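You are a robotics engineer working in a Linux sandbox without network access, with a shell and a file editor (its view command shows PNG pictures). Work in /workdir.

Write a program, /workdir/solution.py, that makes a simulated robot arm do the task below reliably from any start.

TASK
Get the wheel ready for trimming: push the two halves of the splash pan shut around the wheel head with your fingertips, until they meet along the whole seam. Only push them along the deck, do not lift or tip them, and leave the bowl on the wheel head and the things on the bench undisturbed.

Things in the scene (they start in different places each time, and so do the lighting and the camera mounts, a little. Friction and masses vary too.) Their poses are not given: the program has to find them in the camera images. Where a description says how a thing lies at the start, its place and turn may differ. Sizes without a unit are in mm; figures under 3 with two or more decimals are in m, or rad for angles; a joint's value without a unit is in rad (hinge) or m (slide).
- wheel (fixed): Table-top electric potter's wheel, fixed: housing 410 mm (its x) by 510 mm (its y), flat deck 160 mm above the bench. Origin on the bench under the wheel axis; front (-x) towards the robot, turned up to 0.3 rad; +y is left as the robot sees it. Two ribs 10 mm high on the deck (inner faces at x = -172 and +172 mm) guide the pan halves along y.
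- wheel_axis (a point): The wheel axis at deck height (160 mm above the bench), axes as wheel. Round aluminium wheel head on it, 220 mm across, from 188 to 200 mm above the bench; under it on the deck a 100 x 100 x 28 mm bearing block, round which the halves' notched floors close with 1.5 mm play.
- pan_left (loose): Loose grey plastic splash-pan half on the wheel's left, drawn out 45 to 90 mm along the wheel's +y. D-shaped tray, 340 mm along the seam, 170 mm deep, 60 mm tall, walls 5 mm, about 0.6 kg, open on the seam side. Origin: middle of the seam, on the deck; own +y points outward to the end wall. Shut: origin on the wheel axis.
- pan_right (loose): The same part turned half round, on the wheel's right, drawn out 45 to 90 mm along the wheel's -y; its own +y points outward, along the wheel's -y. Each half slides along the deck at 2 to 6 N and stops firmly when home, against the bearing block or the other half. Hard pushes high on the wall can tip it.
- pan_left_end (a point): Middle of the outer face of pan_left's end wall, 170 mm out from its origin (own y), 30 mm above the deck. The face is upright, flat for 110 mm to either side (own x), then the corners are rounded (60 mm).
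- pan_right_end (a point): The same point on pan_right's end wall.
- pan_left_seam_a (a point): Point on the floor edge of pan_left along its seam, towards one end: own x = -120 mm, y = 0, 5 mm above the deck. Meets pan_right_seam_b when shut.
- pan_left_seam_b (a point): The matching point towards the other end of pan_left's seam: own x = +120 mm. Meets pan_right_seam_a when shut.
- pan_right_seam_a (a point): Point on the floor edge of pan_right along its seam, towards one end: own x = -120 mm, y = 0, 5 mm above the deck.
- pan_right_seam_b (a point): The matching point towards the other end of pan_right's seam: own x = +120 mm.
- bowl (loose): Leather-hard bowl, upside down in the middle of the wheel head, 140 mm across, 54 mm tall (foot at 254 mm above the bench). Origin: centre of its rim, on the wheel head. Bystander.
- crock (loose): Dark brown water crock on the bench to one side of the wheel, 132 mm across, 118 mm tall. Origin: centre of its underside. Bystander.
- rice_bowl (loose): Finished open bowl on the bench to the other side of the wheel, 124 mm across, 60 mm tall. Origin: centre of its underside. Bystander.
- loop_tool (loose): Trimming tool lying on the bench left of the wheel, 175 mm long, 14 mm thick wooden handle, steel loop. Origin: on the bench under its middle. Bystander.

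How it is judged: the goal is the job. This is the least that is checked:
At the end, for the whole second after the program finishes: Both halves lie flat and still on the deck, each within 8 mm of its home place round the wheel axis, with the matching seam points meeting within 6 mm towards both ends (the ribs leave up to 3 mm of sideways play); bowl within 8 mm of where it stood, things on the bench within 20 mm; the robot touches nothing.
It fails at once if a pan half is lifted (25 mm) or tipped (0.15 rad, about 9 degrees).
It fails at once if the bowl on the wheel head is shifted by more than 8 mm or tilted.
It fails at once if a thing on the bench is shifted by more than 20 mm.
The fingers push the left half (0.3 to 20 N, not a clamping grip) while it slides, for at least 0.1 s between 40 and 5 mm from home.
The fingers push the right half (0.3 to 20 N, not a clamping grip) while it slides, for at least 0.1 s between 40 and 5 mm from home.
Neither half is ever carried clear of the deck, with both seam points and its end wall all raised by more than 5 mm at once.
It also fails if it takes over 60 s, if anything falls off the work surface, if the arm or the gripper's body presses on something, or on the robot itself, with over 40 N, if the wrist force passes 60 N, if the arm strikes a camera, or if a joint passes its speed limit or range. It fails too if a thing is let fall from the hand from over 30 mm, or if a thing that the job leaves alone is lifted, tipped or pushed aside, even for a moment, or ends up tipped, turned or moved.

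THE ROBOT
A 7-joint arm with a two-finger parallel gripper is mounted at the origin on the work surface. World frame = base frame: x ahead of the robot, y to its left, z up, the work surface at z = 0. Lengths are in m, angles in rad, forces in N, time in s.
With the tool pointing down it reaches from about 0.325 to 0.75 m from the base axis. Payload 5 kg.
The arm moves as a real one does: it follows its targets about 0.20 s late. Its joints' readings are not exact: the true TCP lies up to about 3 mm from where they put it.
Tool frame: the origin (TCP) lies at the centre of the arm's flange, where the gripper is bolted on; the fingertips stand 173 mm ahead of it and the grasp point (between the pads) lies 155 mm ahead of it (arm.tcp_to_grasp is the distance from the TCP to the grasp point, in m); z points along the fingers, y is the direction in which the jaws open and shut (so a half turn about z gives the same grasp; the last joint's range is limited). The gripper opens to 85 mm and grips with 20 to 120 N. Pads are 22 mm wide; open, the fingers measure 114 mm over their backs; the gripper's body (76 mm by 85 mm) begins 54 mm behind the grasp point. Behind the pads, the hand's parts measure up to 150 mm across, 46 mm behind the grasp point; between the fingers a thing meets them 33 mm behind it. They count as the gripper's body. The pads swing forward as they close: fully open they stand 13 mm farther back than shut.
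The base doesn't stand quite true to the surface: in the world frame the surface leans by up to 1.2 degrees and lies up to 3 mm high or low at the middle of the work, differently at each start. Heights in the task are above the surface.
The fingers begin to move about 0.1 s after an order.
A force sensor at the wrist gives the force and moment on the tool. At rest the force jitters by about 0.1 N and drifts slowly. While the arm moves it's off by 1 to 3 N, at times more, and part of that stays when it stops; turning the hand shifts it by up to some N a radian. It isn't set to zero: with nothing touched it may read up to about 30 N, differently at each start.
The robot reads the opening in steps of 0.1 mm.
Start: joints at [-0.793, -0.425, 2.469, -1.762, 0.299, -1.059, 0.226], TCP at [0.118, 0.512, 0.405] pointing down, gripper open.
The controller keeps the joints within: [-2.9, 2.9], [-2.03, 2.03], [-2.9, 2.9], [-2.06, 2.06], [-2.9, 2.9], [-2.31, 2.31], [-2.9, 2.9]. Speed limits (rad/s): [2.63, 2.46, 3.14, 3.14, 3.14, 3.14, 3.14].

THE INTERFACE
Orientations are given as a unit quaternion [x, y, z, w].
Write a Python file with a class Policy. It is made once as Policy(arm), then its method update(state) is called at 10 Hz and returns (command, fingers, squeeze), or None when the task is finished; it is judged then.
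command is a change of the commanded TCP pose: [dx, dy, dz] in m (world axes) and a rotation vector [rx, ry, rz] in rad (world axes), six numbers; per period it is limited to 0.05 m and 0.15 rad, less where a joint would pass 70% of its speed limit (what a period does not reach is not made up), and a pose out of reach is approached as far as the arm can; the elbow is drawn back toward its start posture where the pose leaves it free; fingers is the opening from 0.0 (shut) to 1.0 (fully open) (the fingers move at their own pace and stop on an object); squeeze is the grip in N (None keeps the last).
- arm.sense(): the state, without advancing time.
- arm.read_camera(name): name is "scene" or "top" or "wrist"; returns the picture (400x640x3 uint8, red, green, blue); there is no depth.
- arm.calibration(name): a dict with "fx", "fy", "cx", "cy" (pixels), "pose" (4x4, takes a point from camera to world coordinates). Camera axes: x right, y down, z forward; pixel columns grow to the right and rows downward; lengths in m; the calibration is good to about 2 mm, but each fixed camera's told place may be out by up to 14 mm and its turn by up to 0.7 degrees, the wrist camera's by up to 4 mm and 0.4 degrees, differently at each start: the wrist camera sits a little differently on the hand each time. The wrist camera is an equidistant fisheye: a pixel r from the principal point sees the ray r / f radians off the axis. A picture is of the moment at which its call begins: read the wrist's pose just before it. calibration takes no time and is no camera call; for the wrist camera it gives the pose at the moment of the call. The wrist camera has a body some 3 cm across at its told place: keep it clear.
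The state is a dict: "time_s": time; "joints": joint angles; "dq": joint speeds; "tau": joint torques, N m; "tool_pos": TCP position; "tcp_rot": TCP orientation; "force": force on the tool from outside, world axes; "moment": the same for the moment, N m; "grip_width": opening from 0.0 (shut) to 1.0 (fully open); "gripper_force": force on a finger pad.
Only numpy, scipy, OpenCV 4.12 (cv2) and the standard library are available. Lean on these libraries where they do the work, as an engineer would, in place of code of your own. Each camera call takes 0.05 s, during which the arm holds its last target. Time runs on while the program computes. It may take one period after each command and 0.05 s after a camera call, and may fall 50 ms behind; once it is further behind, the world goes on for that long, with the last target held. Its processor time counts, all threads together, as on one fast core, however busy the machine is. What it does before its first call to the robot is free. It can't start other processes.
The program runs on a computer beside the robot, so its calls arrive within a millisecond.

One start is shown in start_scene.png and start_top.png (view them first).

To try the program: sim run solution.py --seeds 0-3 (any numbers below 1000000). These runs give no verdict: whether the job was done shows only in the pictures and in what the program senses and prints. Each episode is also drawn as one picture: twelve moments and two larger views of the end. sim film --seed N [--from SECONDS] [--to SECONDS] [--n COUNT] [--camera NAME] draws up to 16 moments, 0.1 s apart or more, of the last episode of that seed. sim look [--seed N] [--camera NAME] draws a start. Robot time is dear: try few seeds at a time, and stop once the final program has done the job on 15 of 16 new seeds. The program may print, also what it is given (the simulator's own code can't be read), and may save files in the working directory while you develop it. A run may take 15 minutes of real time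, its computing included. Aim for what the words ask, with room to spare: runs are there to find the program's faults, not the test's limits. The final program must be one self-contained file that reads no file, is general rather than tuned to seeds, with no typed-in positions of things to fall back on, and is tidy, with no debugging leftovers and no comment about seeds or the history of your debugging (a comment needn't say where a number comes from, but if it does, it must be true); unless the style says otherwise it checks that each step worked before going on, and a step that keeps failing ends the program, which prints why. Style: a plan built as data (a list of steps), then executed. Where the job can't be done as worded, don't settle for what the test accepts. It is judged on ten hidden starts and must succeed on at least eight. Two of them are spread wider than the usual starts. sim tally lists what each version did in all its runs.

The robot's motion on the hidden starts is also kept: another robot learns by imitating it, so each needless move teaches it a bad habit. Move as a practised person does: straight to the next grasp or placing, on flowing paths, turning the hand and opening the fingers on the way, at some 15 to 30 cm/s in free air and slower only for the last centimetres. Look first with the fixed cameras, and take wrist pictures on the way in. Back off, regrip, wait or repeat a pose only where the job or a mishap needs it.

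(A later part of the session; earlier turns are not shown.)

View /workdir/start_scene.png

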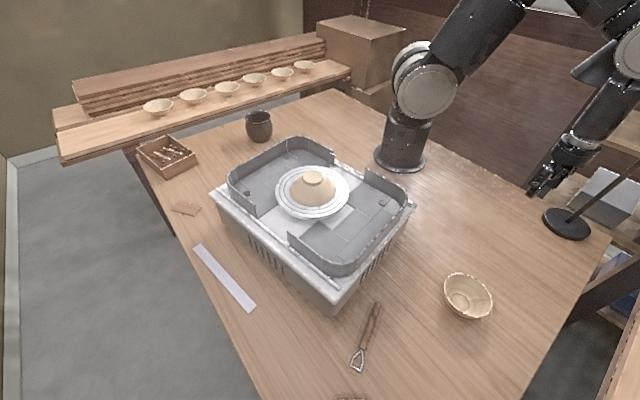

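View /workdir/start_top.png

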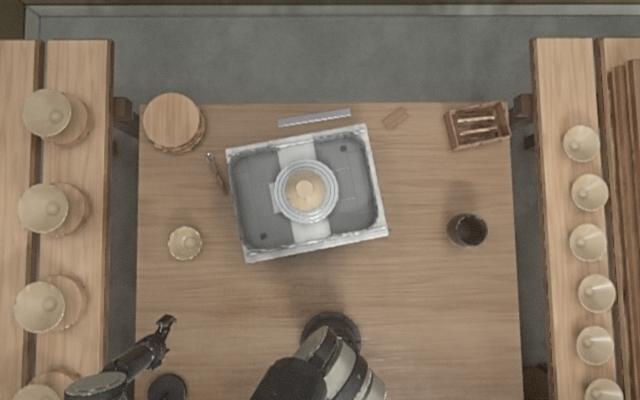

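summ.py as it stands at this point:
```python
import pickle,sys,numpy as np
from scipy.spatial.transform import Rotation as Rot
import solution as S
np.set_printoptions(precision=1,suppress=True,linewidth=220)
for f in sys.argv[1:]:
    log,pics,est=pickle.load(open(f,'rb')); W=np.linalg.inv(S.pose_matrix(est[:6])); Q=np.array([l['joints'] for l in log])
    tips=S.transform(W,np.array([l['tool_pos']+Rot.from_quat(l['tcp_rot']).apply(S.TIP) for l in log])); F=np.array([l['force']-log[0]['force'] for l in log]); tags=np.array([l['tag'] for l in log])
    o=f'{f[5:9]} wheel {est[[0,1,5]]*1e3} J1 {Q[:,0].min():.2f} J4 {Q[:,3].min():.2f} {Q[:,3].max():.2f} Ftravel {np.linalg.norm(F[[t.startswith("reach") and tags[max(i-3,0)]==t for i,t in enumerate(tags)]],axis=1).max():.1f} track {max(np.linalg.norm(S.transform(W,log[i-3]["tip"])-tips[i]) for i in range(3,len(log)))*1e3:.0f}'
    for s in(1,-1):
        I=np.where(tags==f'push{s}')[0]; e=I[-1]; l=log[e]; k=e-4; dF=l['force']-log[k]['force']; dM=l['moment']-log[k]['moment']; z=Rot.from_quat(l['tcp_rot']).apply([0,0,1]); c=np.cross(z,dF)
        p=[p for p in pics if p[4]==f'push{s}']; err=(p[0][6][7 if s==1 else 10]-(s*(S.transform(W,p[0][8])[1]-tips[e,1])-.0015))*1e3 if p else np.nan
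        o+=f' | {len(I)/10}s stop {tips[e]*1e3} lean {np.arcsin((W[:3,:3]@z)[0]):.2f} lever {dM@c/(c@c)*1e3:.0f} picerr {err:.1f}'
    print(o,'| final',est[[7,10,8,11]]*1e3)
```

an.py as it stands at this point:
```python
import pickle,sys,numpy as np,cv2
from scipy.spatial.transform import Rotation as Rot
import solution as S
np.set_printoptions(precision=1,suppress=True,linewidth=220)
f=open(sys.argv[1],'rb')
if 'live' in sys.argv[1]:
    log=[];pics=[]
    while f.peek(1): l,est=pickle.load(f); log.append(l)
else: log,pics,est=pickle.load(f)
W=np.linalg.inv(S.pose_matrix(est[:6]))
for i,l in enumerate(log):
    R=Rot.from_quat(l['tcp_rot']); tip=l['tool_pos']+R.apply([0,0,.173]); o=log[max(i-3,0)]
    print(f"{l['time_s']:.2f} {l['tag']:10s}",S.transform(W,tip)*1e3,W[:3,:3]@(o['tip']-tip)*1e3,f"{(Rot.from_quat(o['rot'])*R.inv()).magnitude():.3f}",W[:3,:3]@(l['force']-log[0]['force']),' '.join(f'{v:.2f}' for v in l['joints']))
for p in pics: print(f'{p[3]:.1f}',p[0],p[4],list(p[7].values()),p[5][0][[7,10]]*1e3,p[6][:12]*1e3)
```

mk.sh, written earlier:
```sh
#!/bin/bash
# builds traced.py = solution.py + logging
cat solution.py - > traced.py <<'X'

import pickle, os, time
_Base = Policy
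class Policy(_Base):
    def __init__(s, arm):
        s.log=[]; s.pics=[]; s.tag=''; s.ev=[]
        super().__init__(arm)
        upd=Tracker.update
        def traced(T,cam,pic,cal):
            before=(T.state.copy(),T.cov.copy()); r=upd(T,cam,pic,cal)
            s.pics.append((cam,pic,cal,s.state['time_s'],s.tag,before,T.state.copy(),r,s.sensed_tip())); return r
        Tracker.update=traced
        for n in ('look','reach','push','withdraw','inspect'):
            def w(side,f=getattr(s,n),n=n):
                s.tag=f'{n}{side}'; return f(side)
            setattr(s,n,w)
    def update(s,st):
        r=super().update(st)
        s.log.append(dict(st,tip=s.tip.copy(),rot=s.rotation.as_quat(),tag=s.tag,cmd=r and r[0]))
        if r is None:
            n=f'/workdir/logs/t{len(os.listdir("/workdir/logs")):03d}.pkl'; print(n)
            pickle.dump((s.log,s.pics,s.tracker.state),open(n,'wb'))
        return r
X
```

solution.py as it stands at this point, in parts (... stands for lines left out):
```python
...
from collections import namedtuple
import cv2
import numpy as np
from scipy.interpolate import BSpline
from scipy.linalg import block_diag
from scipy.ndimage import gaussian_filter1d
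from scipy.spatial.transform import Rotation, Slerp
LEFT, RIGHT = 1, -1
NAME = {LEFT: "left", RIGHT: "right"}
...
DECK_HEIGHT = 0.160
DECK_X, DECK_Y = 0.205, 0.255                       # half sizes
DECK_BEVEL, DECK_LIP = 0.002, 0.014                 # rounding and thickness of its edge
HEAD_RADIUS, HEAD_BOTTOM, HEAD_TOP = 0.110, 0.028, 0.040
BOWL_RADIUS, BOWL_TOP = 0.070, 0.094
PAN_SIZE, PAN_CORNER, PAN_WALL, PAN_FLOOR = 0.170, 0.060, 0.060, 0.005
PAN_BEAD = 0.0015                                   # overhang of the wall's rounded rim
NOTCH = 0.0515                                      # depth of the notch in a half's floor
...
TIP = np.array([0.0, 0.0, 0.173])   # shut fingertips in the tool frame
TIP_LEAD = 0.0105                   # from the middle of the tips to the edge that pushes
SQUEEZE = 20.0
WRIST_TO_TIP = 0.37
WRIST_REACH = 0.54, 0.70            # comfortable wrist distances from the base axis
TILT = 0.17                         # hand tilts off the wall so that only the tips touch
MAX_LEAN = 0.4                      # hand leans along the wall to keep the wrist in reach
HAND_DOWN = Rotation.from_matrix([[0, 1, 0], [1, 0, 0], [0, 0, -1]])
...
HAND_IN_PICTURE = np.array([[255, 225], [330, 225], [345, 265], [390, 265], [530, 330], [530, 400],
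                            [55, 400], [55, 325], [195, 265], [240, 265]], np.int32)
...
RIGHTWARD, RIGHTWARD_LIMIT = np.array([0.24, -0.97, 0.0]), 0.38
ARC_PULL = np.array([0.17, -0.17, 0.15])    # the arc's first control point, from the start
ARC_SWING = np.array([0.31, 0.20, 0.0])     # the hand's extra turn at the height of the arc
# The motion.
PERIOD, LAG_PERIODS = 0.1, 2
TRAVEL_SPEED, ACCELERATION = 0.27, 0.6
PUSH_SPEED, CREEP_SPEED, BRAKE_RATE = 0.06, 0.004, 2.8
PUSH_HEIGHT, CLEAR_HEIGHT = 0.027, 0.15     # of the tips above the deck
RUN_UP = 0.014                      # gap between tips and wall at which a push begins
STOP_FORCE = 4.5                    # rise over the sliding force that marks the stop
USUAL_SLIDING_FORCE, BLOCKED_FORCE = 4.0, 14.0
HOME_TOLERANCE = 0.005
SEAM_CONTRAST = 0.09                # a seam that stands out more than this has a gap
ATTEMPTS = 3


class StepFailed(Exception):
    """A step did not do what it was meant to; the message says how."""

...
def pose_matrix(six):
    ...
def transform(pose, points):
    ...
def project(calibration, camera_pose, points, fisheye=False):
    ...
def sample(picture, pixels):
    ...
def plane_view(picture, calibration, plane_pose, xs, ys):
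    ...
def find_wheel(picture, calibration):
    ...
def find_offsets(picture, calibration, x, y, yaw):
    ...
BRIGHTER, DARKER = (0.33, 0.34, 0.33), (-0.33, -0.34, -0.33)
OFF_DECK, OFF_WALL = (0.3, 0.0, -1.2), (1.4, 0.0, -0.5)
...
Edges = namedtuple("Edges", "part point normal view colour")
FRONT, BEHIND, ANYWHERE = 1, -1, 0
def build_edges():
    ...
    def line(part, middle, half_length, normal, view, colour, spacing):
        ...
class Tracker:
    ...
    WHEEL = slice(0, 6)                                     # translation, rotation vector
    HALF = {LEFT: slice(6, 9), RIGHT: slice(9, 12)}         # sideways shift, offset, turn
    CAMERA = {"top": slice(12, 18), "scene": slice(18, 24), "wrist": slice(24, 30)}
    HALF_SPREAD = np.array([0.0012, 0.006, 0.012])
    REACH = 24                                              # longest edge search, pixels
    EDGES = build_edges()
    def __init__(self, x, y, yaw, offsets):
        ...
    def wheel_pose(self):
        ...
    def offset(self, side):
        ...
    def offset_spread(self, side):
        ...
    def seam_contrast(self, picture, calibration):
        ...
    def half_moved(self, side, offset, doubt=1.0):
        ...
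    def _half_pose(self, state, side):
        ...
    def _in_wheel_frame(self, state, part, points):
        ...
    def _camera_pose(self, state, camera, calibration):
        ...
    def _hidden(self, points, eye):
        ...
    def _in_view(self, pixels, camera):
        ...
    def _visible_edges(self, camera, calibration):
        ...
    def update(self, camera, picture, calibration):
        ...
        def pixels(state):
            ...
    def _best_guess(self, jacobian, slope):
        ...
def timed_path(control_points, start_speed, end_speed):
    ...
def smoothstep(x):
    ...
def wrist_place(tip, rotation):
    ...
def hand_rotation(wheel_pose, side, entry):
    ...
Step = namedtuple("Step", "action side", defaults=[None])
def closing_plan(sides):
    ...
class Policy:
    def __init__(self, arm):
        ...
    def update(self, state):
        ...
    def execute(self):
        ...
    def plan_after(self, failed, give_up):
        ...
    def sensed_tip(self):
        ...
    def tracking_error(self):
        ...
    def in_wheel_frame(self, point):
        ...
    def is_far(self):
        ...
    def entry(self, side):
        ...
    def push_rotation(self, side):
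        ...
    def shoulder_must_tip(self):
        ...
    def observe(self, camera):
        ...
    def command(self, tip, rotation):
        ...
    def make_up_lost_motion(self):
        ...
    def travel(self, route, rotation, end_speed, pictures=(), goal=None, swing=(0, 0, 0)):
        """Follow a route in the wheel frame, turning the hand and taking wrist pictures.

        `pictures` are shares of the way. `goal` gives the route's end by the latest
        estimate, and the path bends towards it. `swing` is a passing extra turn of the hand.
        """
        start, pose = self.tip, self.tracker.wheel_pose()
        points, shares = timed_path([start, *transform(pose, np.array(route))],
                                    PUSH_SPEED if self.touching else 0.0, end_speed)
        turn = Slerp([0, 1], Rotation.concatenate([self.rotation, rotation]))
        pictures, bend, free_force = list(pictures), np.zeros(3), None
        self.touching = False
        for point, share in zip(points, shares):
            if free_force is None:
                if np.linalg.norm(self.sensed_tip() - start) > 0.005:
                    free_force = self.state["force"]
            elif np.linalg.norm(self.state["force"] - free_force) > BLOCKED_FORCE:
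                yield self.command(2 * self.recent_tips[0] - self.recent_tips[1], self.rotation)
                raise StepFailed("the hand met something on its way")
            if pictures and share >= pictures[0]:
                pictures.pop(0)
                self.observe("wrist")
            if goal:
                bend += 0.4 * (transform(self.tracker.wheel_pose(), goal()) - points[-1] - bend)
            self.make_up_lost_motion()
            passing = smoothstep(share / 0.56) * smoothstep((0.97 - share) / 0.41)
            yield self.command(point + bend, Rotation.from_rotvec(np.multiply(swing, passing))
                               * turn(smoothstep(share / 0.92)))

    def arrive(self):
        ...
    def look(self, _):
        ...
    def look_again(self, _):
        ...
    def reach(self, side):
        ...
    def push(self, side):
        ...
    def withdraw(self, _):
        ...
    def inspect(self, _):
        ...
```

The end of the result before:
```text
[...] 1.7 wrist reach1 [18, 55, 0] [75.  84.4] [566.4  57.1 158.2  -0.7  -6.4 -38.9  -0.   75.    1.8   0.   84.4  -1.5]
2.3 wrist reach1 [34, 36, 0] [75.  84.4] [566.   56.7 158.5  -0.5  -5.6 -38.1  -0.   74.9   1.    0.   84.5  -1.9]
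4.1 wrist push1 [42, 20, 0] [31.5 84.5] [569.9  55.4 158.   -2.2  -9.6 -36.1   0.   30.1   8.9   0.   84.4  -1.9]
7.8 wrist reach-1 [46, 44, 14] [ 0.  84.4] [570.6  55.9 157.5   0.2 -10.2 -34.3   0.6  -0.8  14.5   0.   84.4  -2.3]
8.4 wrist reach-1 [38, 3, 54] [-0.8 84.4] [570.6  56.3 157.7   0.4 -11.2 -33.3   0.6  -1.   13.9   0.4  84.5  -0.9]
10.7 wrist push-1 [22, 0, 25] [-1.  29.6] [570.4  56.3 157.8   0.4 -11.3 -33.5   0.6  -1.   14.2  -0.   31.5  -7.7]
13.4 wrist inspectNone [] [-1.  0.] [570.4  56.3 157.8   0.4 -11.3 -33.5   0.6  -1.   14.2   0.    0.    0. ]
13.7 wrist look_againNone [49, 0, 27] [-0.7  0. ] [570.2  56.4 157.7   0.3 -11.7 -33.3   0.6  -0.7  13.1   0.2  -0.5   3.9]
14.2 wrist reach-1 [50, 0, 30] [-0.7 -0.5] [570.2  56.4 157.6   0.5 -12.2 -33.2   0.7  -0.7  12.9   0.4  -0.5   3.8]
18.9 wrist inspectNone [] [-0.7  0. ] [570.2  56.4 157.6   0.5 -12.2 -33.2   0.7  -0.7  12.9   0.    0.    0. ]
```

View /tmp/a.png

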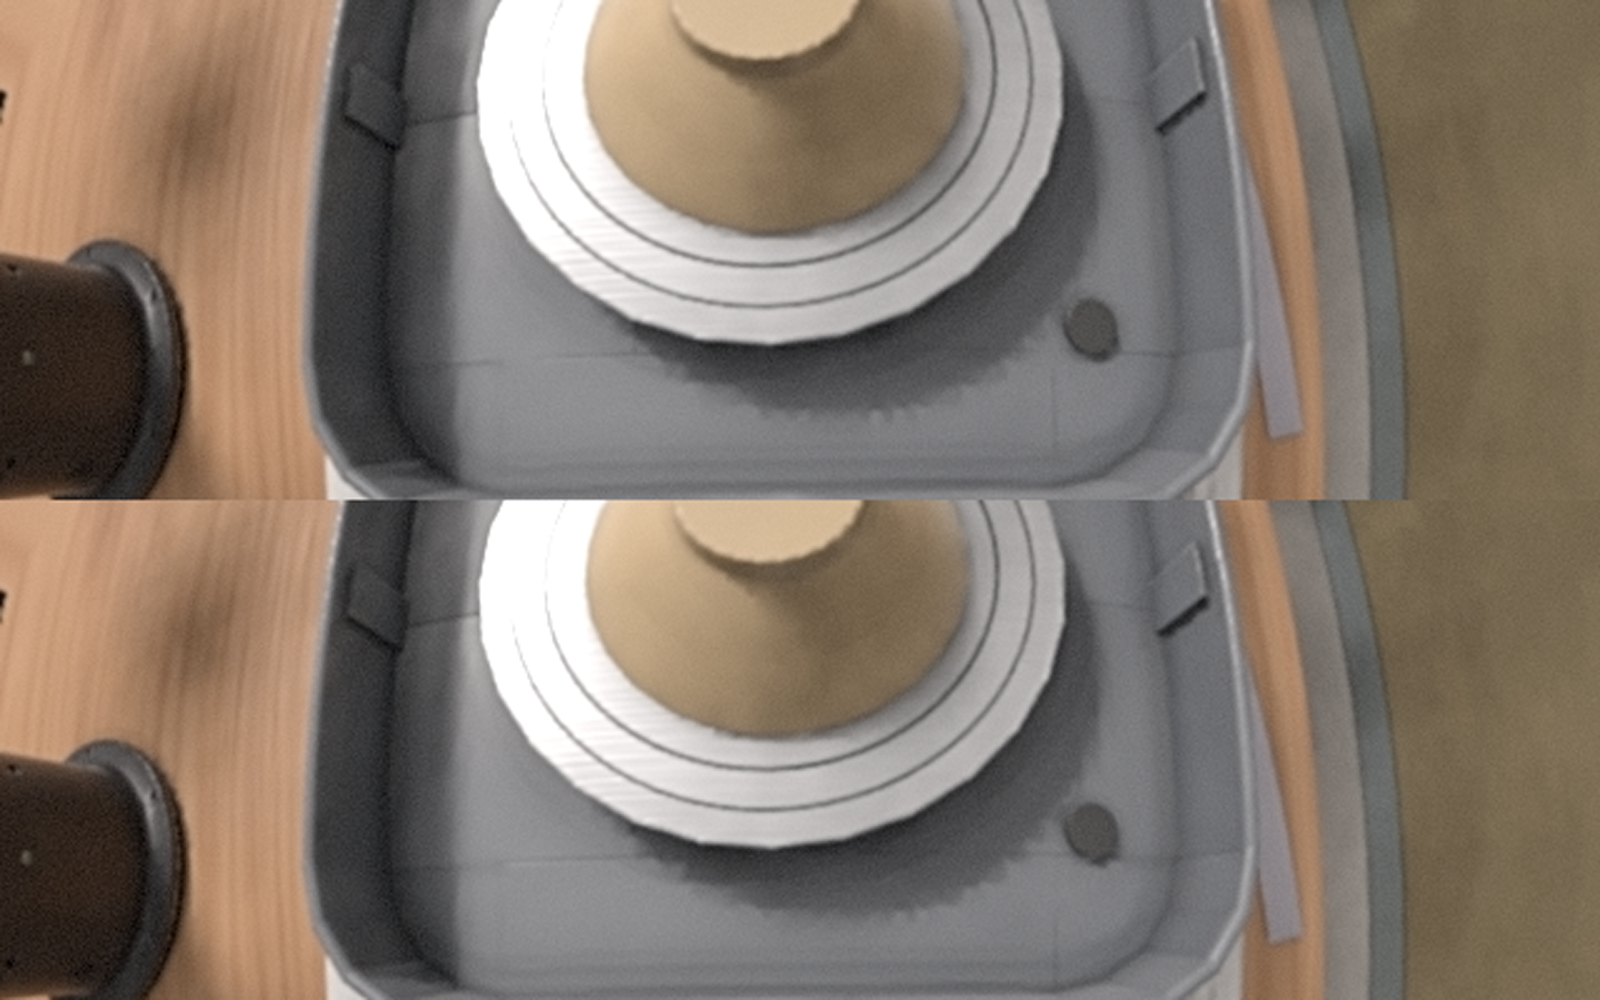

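```bash
cd /workdir; sed -i 's/^STOP_FORCE = 4.5 .*/STOP_FORCE = 7.5                    # rise over the sliding force that seats a half squarely/; s/BLOCKED_FORCE = 4.0, 14.0/BLOCKED_FORCE = 4.0, 15.0/; s/^SEAM_CONTRAST = 0.09 /SEAM_CONTRAST = 0.11 /' solution.py; ./mk.sh; sim run traced.py --seeds 5006 | head -8; python3 summ.py $(ls logs/t* | tail -1)
```

```text
seed 5006: ran (21.06 s, 0.11 s of it while the program computed)
  peaks (forces smoothed over 0.04 s; joint_speed as a share of its limit): {'wrist_N': 14.66, 'joint_speed': 0.54}
  printed:
    step 'withdraw' failed: the hand met something on its way
    contrast [0.086 0.023]
    pan shut: both halves were felt to stop at home and no gap shows in the seam
    /workdir/logs/t014.pkl
seed 5006 drawn, picture: /workdir/pics/film_38_5006.png
t014 wheel [570.1  56.5 -33.2] J1 -1.28 J4 -1.90 -1.26 Ftravel 2.7 track 16 | 3.6s stop [ -2.9 179.9  27.8] lean 0.00 lever 196 picerr -0.7 | 6.3s stop [  -0.2 -178.    26.9] lean 0.01 lever 192 picerr 0.8 | final [-0.7  0.  11.4  0. ]
```

```bash
cd /workdir; python3 an.py logs/t014.pkl | cut -c1-100 | grep -B16 -A8 -m1 withdraw;  python3 an.py logs/t014.pkl | cut -c1-100 | grep -B8 -A6 -m1 reach-1
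```

```text
11.11 push-1     [  -0.  -198.2   26.7] [ 4.2 -3.7 -1.4] 0.006 [ 0.  -1.6 -2.1] -1.17 0.69 1.46 -1.7
11.21 push-1     [   0.1 -194.2   26.7] [ 4.2 -2.5 -1.3] 0.007 [ 0.2 -2.1 -1.6] -1.17 0.68 1.46 -1.7
11.31 push-1     [   0.2 -190.5   26.8] [ 4.2 -2.4 -1.4] 0.007 [ 0.1 -1.9 -2.3] -1.16 0.68 1.46 -1.7
11.41 push-1     [   0.3 -187.5   26.9] [ 4.2 -2.5 -1.5] 0.007 [ 0.1 -2.3 -2.2] -1.16 0.68 1.46 -1.7
11.51 push-1     [   0.3 -185.2   27. ] [ 4.1 -2.4 -1.5] 0.007 [ 0.6 -1.9 -2.6] -1.16 0.68 1.46 -1.7
11.61 push-1     [   0.4 -183.4   27.1] [ 4.1 -2.3 -1.5] 0.007 [ 0.9 -2.2 -2.9] -1.15 0.67 1.46 -1.7
11.71 push-1     [   0.4 -182.2   27.1] [ 4.1 -2.3 -1.5] 0.007 [ 0.7 -2.3 -2.7] -1.15 0.67 1.46 -1.7
11.81 push-1     [   0.4 -181.2   27.1] [ 4.1 -2.3 -1.5] 0.007 [ 0.8 -2.2 -1.9] -1.15 0.67 1.46 -1.7
11.91 push-1     [   0.4 -180.5   27.1] [ 4.1 -2.4 -1.5] 0.007 [ 0.7 -2.4 -2.2] -1.15 0.67 1.46 -1.7
12.01 push-1     [   0.4 -179.9   27.1] [ 4.1 -2.5 -1.5] 0.007 [ 0.5 -3.5 -2.7] -1.15 0.67 1.46 -1.7
12.11 push-1     [   0.3 -179.5   27.1] [ 4.2 -2.4 -1.5] 0.007 [ 0.3 -3.6 -2.5] -1.15 0.67 1.46 -1.7
12.21 push-1     [   0.3 -179.1   27.1] [ 4.2 -2.5 -1.5] 0.007 [ 0.2 -3.3 -2.7] -1.15 0.67 1.46 -1.7
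12.31 push-1     [   0.3 -178.6   27.1] [ 4.2 -2.5 -1.5] 0.007 [-0.1 -3.5 -2.9] -1.15 0.67 1.46 -1.7
12.41 push-1     [   0.3 -178.3   27.1] [ 4.2 -2.5 -1.5] 0.007 [ 0.3 -7.5 -3.7] -1.15 0.67 1.46 -1.7
12.51 push-1     [   0.2 -178.2   27.1] [ 4.3 -2.2 -1.5] 0.007 [ -0.1 -10.   -3.9] -1.15 0.67 1.46 -
12.61 push-1     [   0.1 -178.1   27.1] [ 4.4 -1.9 -1.5] 0.007 [ -0.4 -12.6  -3.6] -1.15 0.67 1.46 -
12.71 withdrawNone [   0.1 -178.    27.1] [ 4.5 -1.6 -1.5] 0.007 [ -0.6 -14.4  -3.5] -1.15 0.67 1.46
12.81 withdrawNone [   0.2 -178.2   27.2] [ 4.5 -1.  -1.6] 0.006 [-1.3 -7.2 -4.8] -1.15 0.67 1.46 -1
12.91 withdrawNone [   0.5 -180.2   29.2] [ 4.1 -2.8 -3.5] 0.006 [ 0.3  1.  -0.1] -1.15 0.67 1.46 -1
13.01 withdrawNone [   1.  -184.7   33.7] [ 3.7 -4.9 -4. ] 0.006 [ 0.3 -0.6  1.2] -1.16 0.67 1.47 -1
13.11 withdrawNone [   1.4 -183.8   32.3] [  3.2 -11.3   8.4] 0.012 [ 0.9 -0.2 -0.3] -1.16 0.67 1.46
13.21 withdrawNone [   0.  -179.4   27.7] [ 4.6  3.  -6.1] 0.007 [-0.1  0.7 -0.1] -1.15 0.67 1.46 -1
13.31 withdrawNone [   0.1 -178.8   27.7] [ 4.5 -0.1 -5.2] 0.004 [ 0.7  0.7 -0.7] -1.15 0.67 1.46 -1
13.41 withdrawNone [   0.6 -181.8   33.7] [ 4.  -2.9 -5.6] 0.004 [ 0.  -0.4 -0.3] -1.15 0.67 1.47 -1
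13.51 withdrawNone [   0.8 -185.9   46.6] [ 3.8 -3.5 -5.8] 0.006 [ 0.5 -0.6 -0.6] -1.17 0.66 1.48 -1
5.76 push1      [ -3.  181.2  27.7] [ 4.4 -2.8 -1.6] 0.007 [ 0.2  1.4 -1.5] -0.19 0.79 1.32 -1.51 -0
5.86 push1      [ -3.  180.8  27.7] [ 4.4 -2.8 -1.6] 0.007 [ 0.4  1.2 -1.2] -0.19 0.79 1.32 -1.52 -0
5.96 push1      [ -3.  180.4  27.8] [ 4.3 -2.8 -1.6] 0.007 [ 0.2  1.6 -1.5] -0.19 0.79 1.32 -1.52 -0
6.06 push1      [ -3.  180.3  27.7] [ 4.3 -3.1 -1.6] 0.007 [ 0.7  3.5 -1.9] -0.19 0.79 1.32 -1.52 -0
6.16 push1      [ -3.  180.1  27.8] [ 4.3 -3.4 -1.6] 0.007 [ 1.5  5.9 -2.1] -0.19 0.79 1.32 -1.52 -0
6.26 push1      [ -3.  180.1  27.8] [ 4.3 -3.7 -1.7] 0.007 [ 1.9  7.6 -1.9] -0.19 0.79 1.32 -1.52 -0
6.36 push1      [ -3.  180.   27.8] [ 4.3 -4.  -1.7] 0.007 [ 2.5  9.7 -1.8] -0.19 0.79 1.32 -1.52 -0
6.46 push1      [ -2.9 179.9  27.8] [ 4.3 -4.3 -1.7] 0.008 [ 2.7 11.2 -1.4] -0.19 0.78 1.32 -1.52 -0
6.56 reach-1    [ -2.9 179.9  27.9] [ 4.2 -4.7 -1.8] 0.008 [ 3.  11.5 -1.4] -0.19 0.78 1.32 -1.52 -0
6.66 reach-1    [ -2.9 180.1  28.2] [ 4.2 -5.3 -2.1] 0.008 [ 1.9  4.2 -3. ] -0.19 0.78 1.32 -1.52 -0
6.76 reach-1    [ -2.3 181.8  30.3] [ 3.6 -3.2 -4.2] 0.008 [-0.1 -0.7 -0.6] -0.18 0.79 1.32 -1.51 -0
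6.86 reach-1    [ -2.3 188.2  34.3] [ 3.6 -1.6 -4.8] 0.008 [ 0.2 -0.6 -0.5] -0.17 0.79 1.32 -1.48 -0
6.96 reach-1    [ -3.6 195.5  42.3] [ 4.9 -1.9 -3.9] 0.003 [ 0.6 -0.  -0.2] -0.16 0.79 1.33 -1.46 -0
7.06 reach-1    [ -5.  198.7  55.6] [ 6.2 -2.3 -2.9] 0.004 [ 0.4  0.6 -0.2] -0.15 0.78 1.34 -1.44 -0
7.16 reach-1    [ -5.  195.7  74.2] [ 6.  -2.1 -2.3] 0.006 [-1.   0.4  0. ] -0.17 0.75 1.36 -1.42 -0
```

```bash
cd /workdir; python3 - <<'E'
s=open('solution.py').read()
def rep(a,b):
    global s
    assert a in s,a
    s=s.replace(a,b)
rep("STOP_FORCE = 7.5                    # rise over the sliding force that seats a half squarely","STOP_FORCE = 5.5                    # rise over the sliding force that marks the stop")
rep("SEAM_CONTRAST = 0.11 ","SEAM_CONTRAST = 0.12 ")
rep("start, pose = self.tip, self.tracker.wheel_pose()","start, pose = self.sensed_tip(), self.tracker.wheel_pose()")
rep("timed_path([start, *transform","timed_path([self.tip, *transform")
rep("            if free_force is None:\n","            if free_force is None:      # taken once the tips are off any wall\n")
open('solution.py','w').write(s)
E
sim run solution.py --seeds 6000-6007 | grep -v drawn
```

```text
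seed 6000: ran (14.77 s, 0.12 s of it while the program computed)
  peaks (forces smoothed over 0.04 s; joint_speed as a share of its limit): {'wrist_N': 10.99, 'joint_speed': 0.49}
  printed:
    pan shut: both halves were felt to stop at home and no gap shows in the seam
seed 6001: ran (13.98 s, 0.13 s of it while the program computed)
  peaks (forces smoothed over 0.04 s; joint_speed as a share of its limit): {'wrist_N': 9.82, 'joint_speed': 0.29}
  printed:
    pan shut: both halves were felt to stop at home and no gap shows in the seam
seed 6002: ran (14.59 s, 0.14 s of it while the program computed)
  peaks (forces smoothed over 0.04 s; joint_speed as a share of its limit): {'wrist_N': 9.16, 'joint_speed': 0.49}
  printed:
    pan shut: both halves were felt to stop at home and no gap shows in the seam
seed 6003: ran (14.47 s, 0.12 s of it while the program computed)
  peaks (forces smoothed over 0.04 s; joint_speed as a share of its limit): {'wrist_N': 11.38, 'joint_speed': 0.48}
  printed:
    pan shut: both halves were felt to stop at home and no gap shows in the seam
seed 6004: ran (13.85 s, 0.1 s of it while the program computed)
  peaks (forces smoothed over 0.04 s; joint_speed as a share of its limit): {'wrist_N': 10.75, 'joint_speed': 0.45}
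  printed:
    pan shut: both halves were felt to stop at home and no gap shows in the seam
seed 6005: ran (14.55 s, 0.1 s of it while the program computed)
  peaks (forces smoothed over 0.04 s; joint_speed as a share of its limit): {'wrist_N': 9.58, 'joint_speed': 0.44}
  printed:
    pan shut: both halves were felt to stop at home and no gap shows in the seam
seed 6006: ran (13.86 s, 0.11 s of it while the program computed)
  peaks (forces smoothed over 0.04 s; joint_speed as a share of its limit): {'wrist_N': 9.01, 'joint_speed': 0.28}
  printed:
    pan shut: both halves were felt to stop at home and no gap shows in the seam
seed 6007: ran (14.36 s, 0.11 s of it while the program computed)
  peaks (forces smoothed over 0.04 s; joint_speed as a share of its limit): {'wrist_N': 10.4, 'joint_speed': 0.47}
  printed:
    pan shut: both halves were felt to stop at home and no gap shows in the seam
8 run
```

```bash
cd /workdir; sim run solution.py --seeds 6008-6015 | grep -v drawn; python3 -c "
import cv2,glob,numpy as np
F=sorted(glob.glob('pics/film_*_60[01]?.png'),key=lambda f:f[-8:]); print(len(F))
im=[]
for f in F:
    a=cv2.imread(f); im.append(cv2.putText(np.hstack([a[675:965,60:520],a[745:1035,700:1160]]).copy(),f[-8:-4],(200,280),0,.8,(0,0,255),2))
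for k in(0,1): cv2.imwrite(f'/tmp/e{k}.png',np.vstack([np.hstack(im[i:i+2]) for i in range(8*k,8*k+8,2)]))
"; sim tally
```

View /tmp/e0.png

View /tmp/e1.png

```text
seed 6008: ran (13.65 s, 0.1 s of it while the program computed)
  peaks (forces smoothed over 0.04 s; joint_speed as a share of its limit): {'wrist_N': 11.23, 'joint_speed': 0.43}
  printed:
    pan shut: both halves were felt to stop at home and no gap shows in the seam
seed 6009: ran (14.66 s, 0.11 s of it while the program computed)
  peaks (forces smoothed over 0.04 s; joint_speed as a share of its limit): {'wrist_N': 9.78, 'joint_speed': 0.45}
  printed:
    pan shut: both halves were felt to stop at home and no gap shows in the seam
seed 6010: ran (15.06 s, 0.11 s of it while the program computed)
  peaks (forces smoothed over 0.04 s; joint_speed as a share of its limit): {'wrist_N': 9.78, 'joint_speed': 0.44}
  printed:
    pan shut: both halves were felt to stop at home and no gap shows in the seam
seed 6011: ran (14.95 s, 0.1 s of it while the program computed)
  peaks (forces smoothed over 0.04 s; joint_speed as a share of its limit): {'wrist_N': 9.92, 'joint_speed': 0.41}
  printed:
    pan shut: both halves were felt to stop at home and no gap shows in the seam
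seed 6012: ran (15.26 s, 0.11 s of it while the program computed)
  peaks (forces smoothed over 0.04 s; joint_speed as a share of its limit): {'wrist_N': 9.97, 'joint_speed': 0.42}
  printed:
    pan shut: both halves were felt to stop at home and no gap shows in the seam
seed 6013: ran (14.66 s, 0.11 s of it while the program computed)
  peaks (forces smoothed over 0.04 s; joint_speed as a share of its limit): {'wrist_N': 11.11, 'joint_speed': 0.43}
  printed:
    pan shut: both halves were felt to stop at home and no gap shows in the seam
seed 6014: ran (14.46 s, 0.11 s of it while the program computed)
  peaks (forces smoothed over 0.04 s; joint_speed as a share of its limit): {'wrist_N': 11.9, 'joint_speed': 0.42}
  printed:
    pan shut: both halves were felt to stop at home and no gap shows in the seam
seed 6015: ran (14.36 s, 0.11 s of it while the program computed)
  peaks (forces smoothed over 0.04 s; joint_speed as a share of its limit): {'wrist_N': 12.14, 'joint_speed': 0.45}
  printed:
    pan shut: both halves were felt to stop at home and no gap shows in the seam
8 run
16
versions 1-2: 13 runs
version 3, traced.py: 1 runs, on seeds 10; peak wrist force 9 N, highest fall 0 mm, largest shift of a thing to be left alone 0 mm
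version 4, traced.py: 4 runs, on seeds 1-4; peak wrist force 63 N, highest fall 0 mm, largest shift of a thing to be left alone 0 mm
version 5, traced.py: 1 runs, on seeds 3; peak wrist force 62 N, highest fall 0 mm, largest shift of a thing to be left alone 0 mm
version 6, traced.py: 1 runs, on seeds 3; peak wrist force 9 N, highest fall 0 mm, largest shift of a thing to be left alone 0 mm
version 7, traced.py: 5 runs, on seeds 1,112,114,125,129; peak wrist force 12 N, highest fall 0 mm, largest shift of a thing to be left alone 0 mm
version 8, fault.py: 1 runs, on seeds 2; peak wrist force 8 N, highest fall 0 mm, largest shift of a thing to be left alone 0 mm
version 9, fault.py: 1 runs, on seeds 4; peak wrist force 7 N, highest fall 0 mm, largest shift of a thing to be left alone 0 mm
version 10, fault.py: 1 runs, on seeds 4; peak wrist force 10 N, highest fall 0 mm, largest shift of a thing to be left alone 0 mm
version 11, solution.py: 8 runs, on seeds 5000-5007; peak wrist force 11 N, highest fall 0 mm, largest shift of a thing to be left alone 0 mm
version 12, traced.py: 1 runs, on seeds 5006; peak wrist force 11 N, highest fall 0 mm, largest shift of a thing to be left alone 0 mm
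version 13, traced.py: 1 runs, on seeds 5006; peak wrist force 15 N, highest fall 0 mm, largest shift of a thing to be left alone 0 mm
version 14, solution.py as it stands: 16 runs, on seeds 6000-6015; peak wrist force 12 N, highest fall 0 mm, largest shift of a thing to be left alone 0 mm
```

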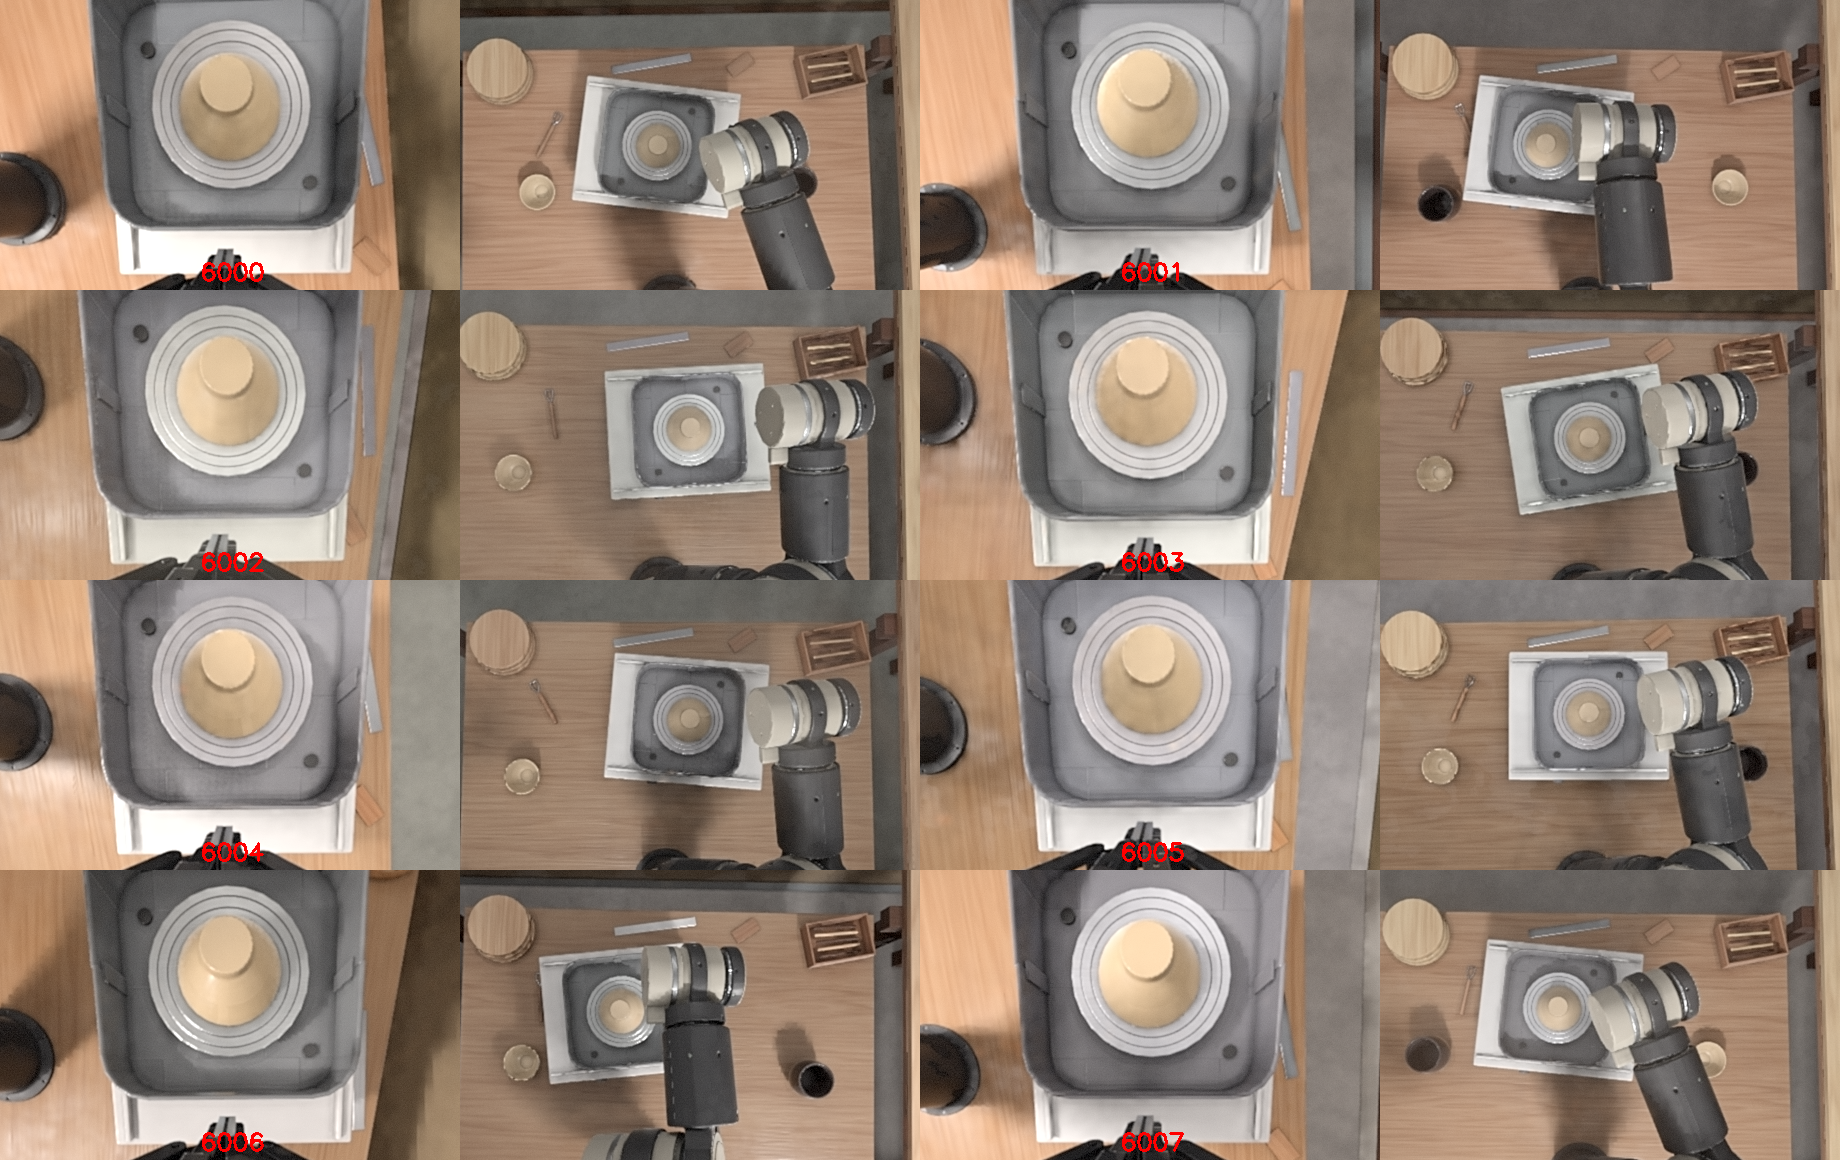

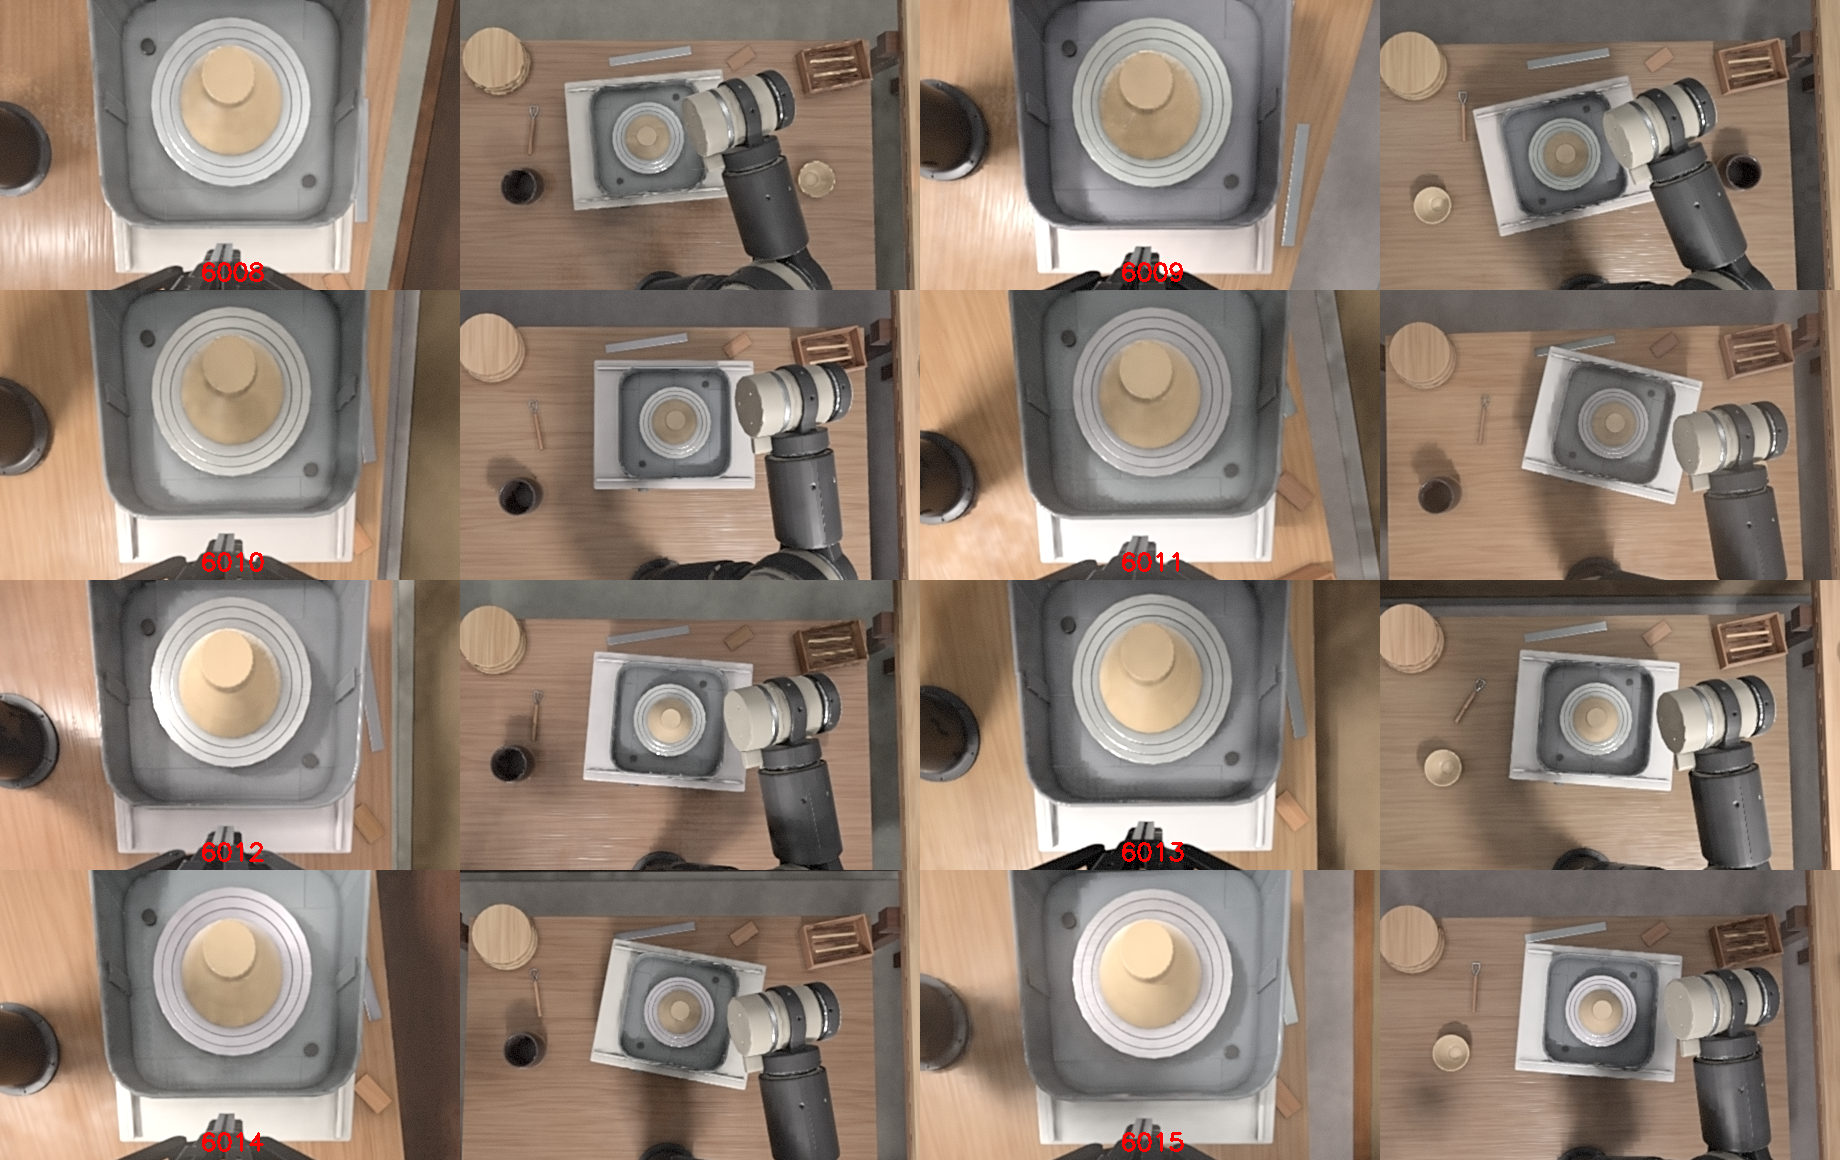

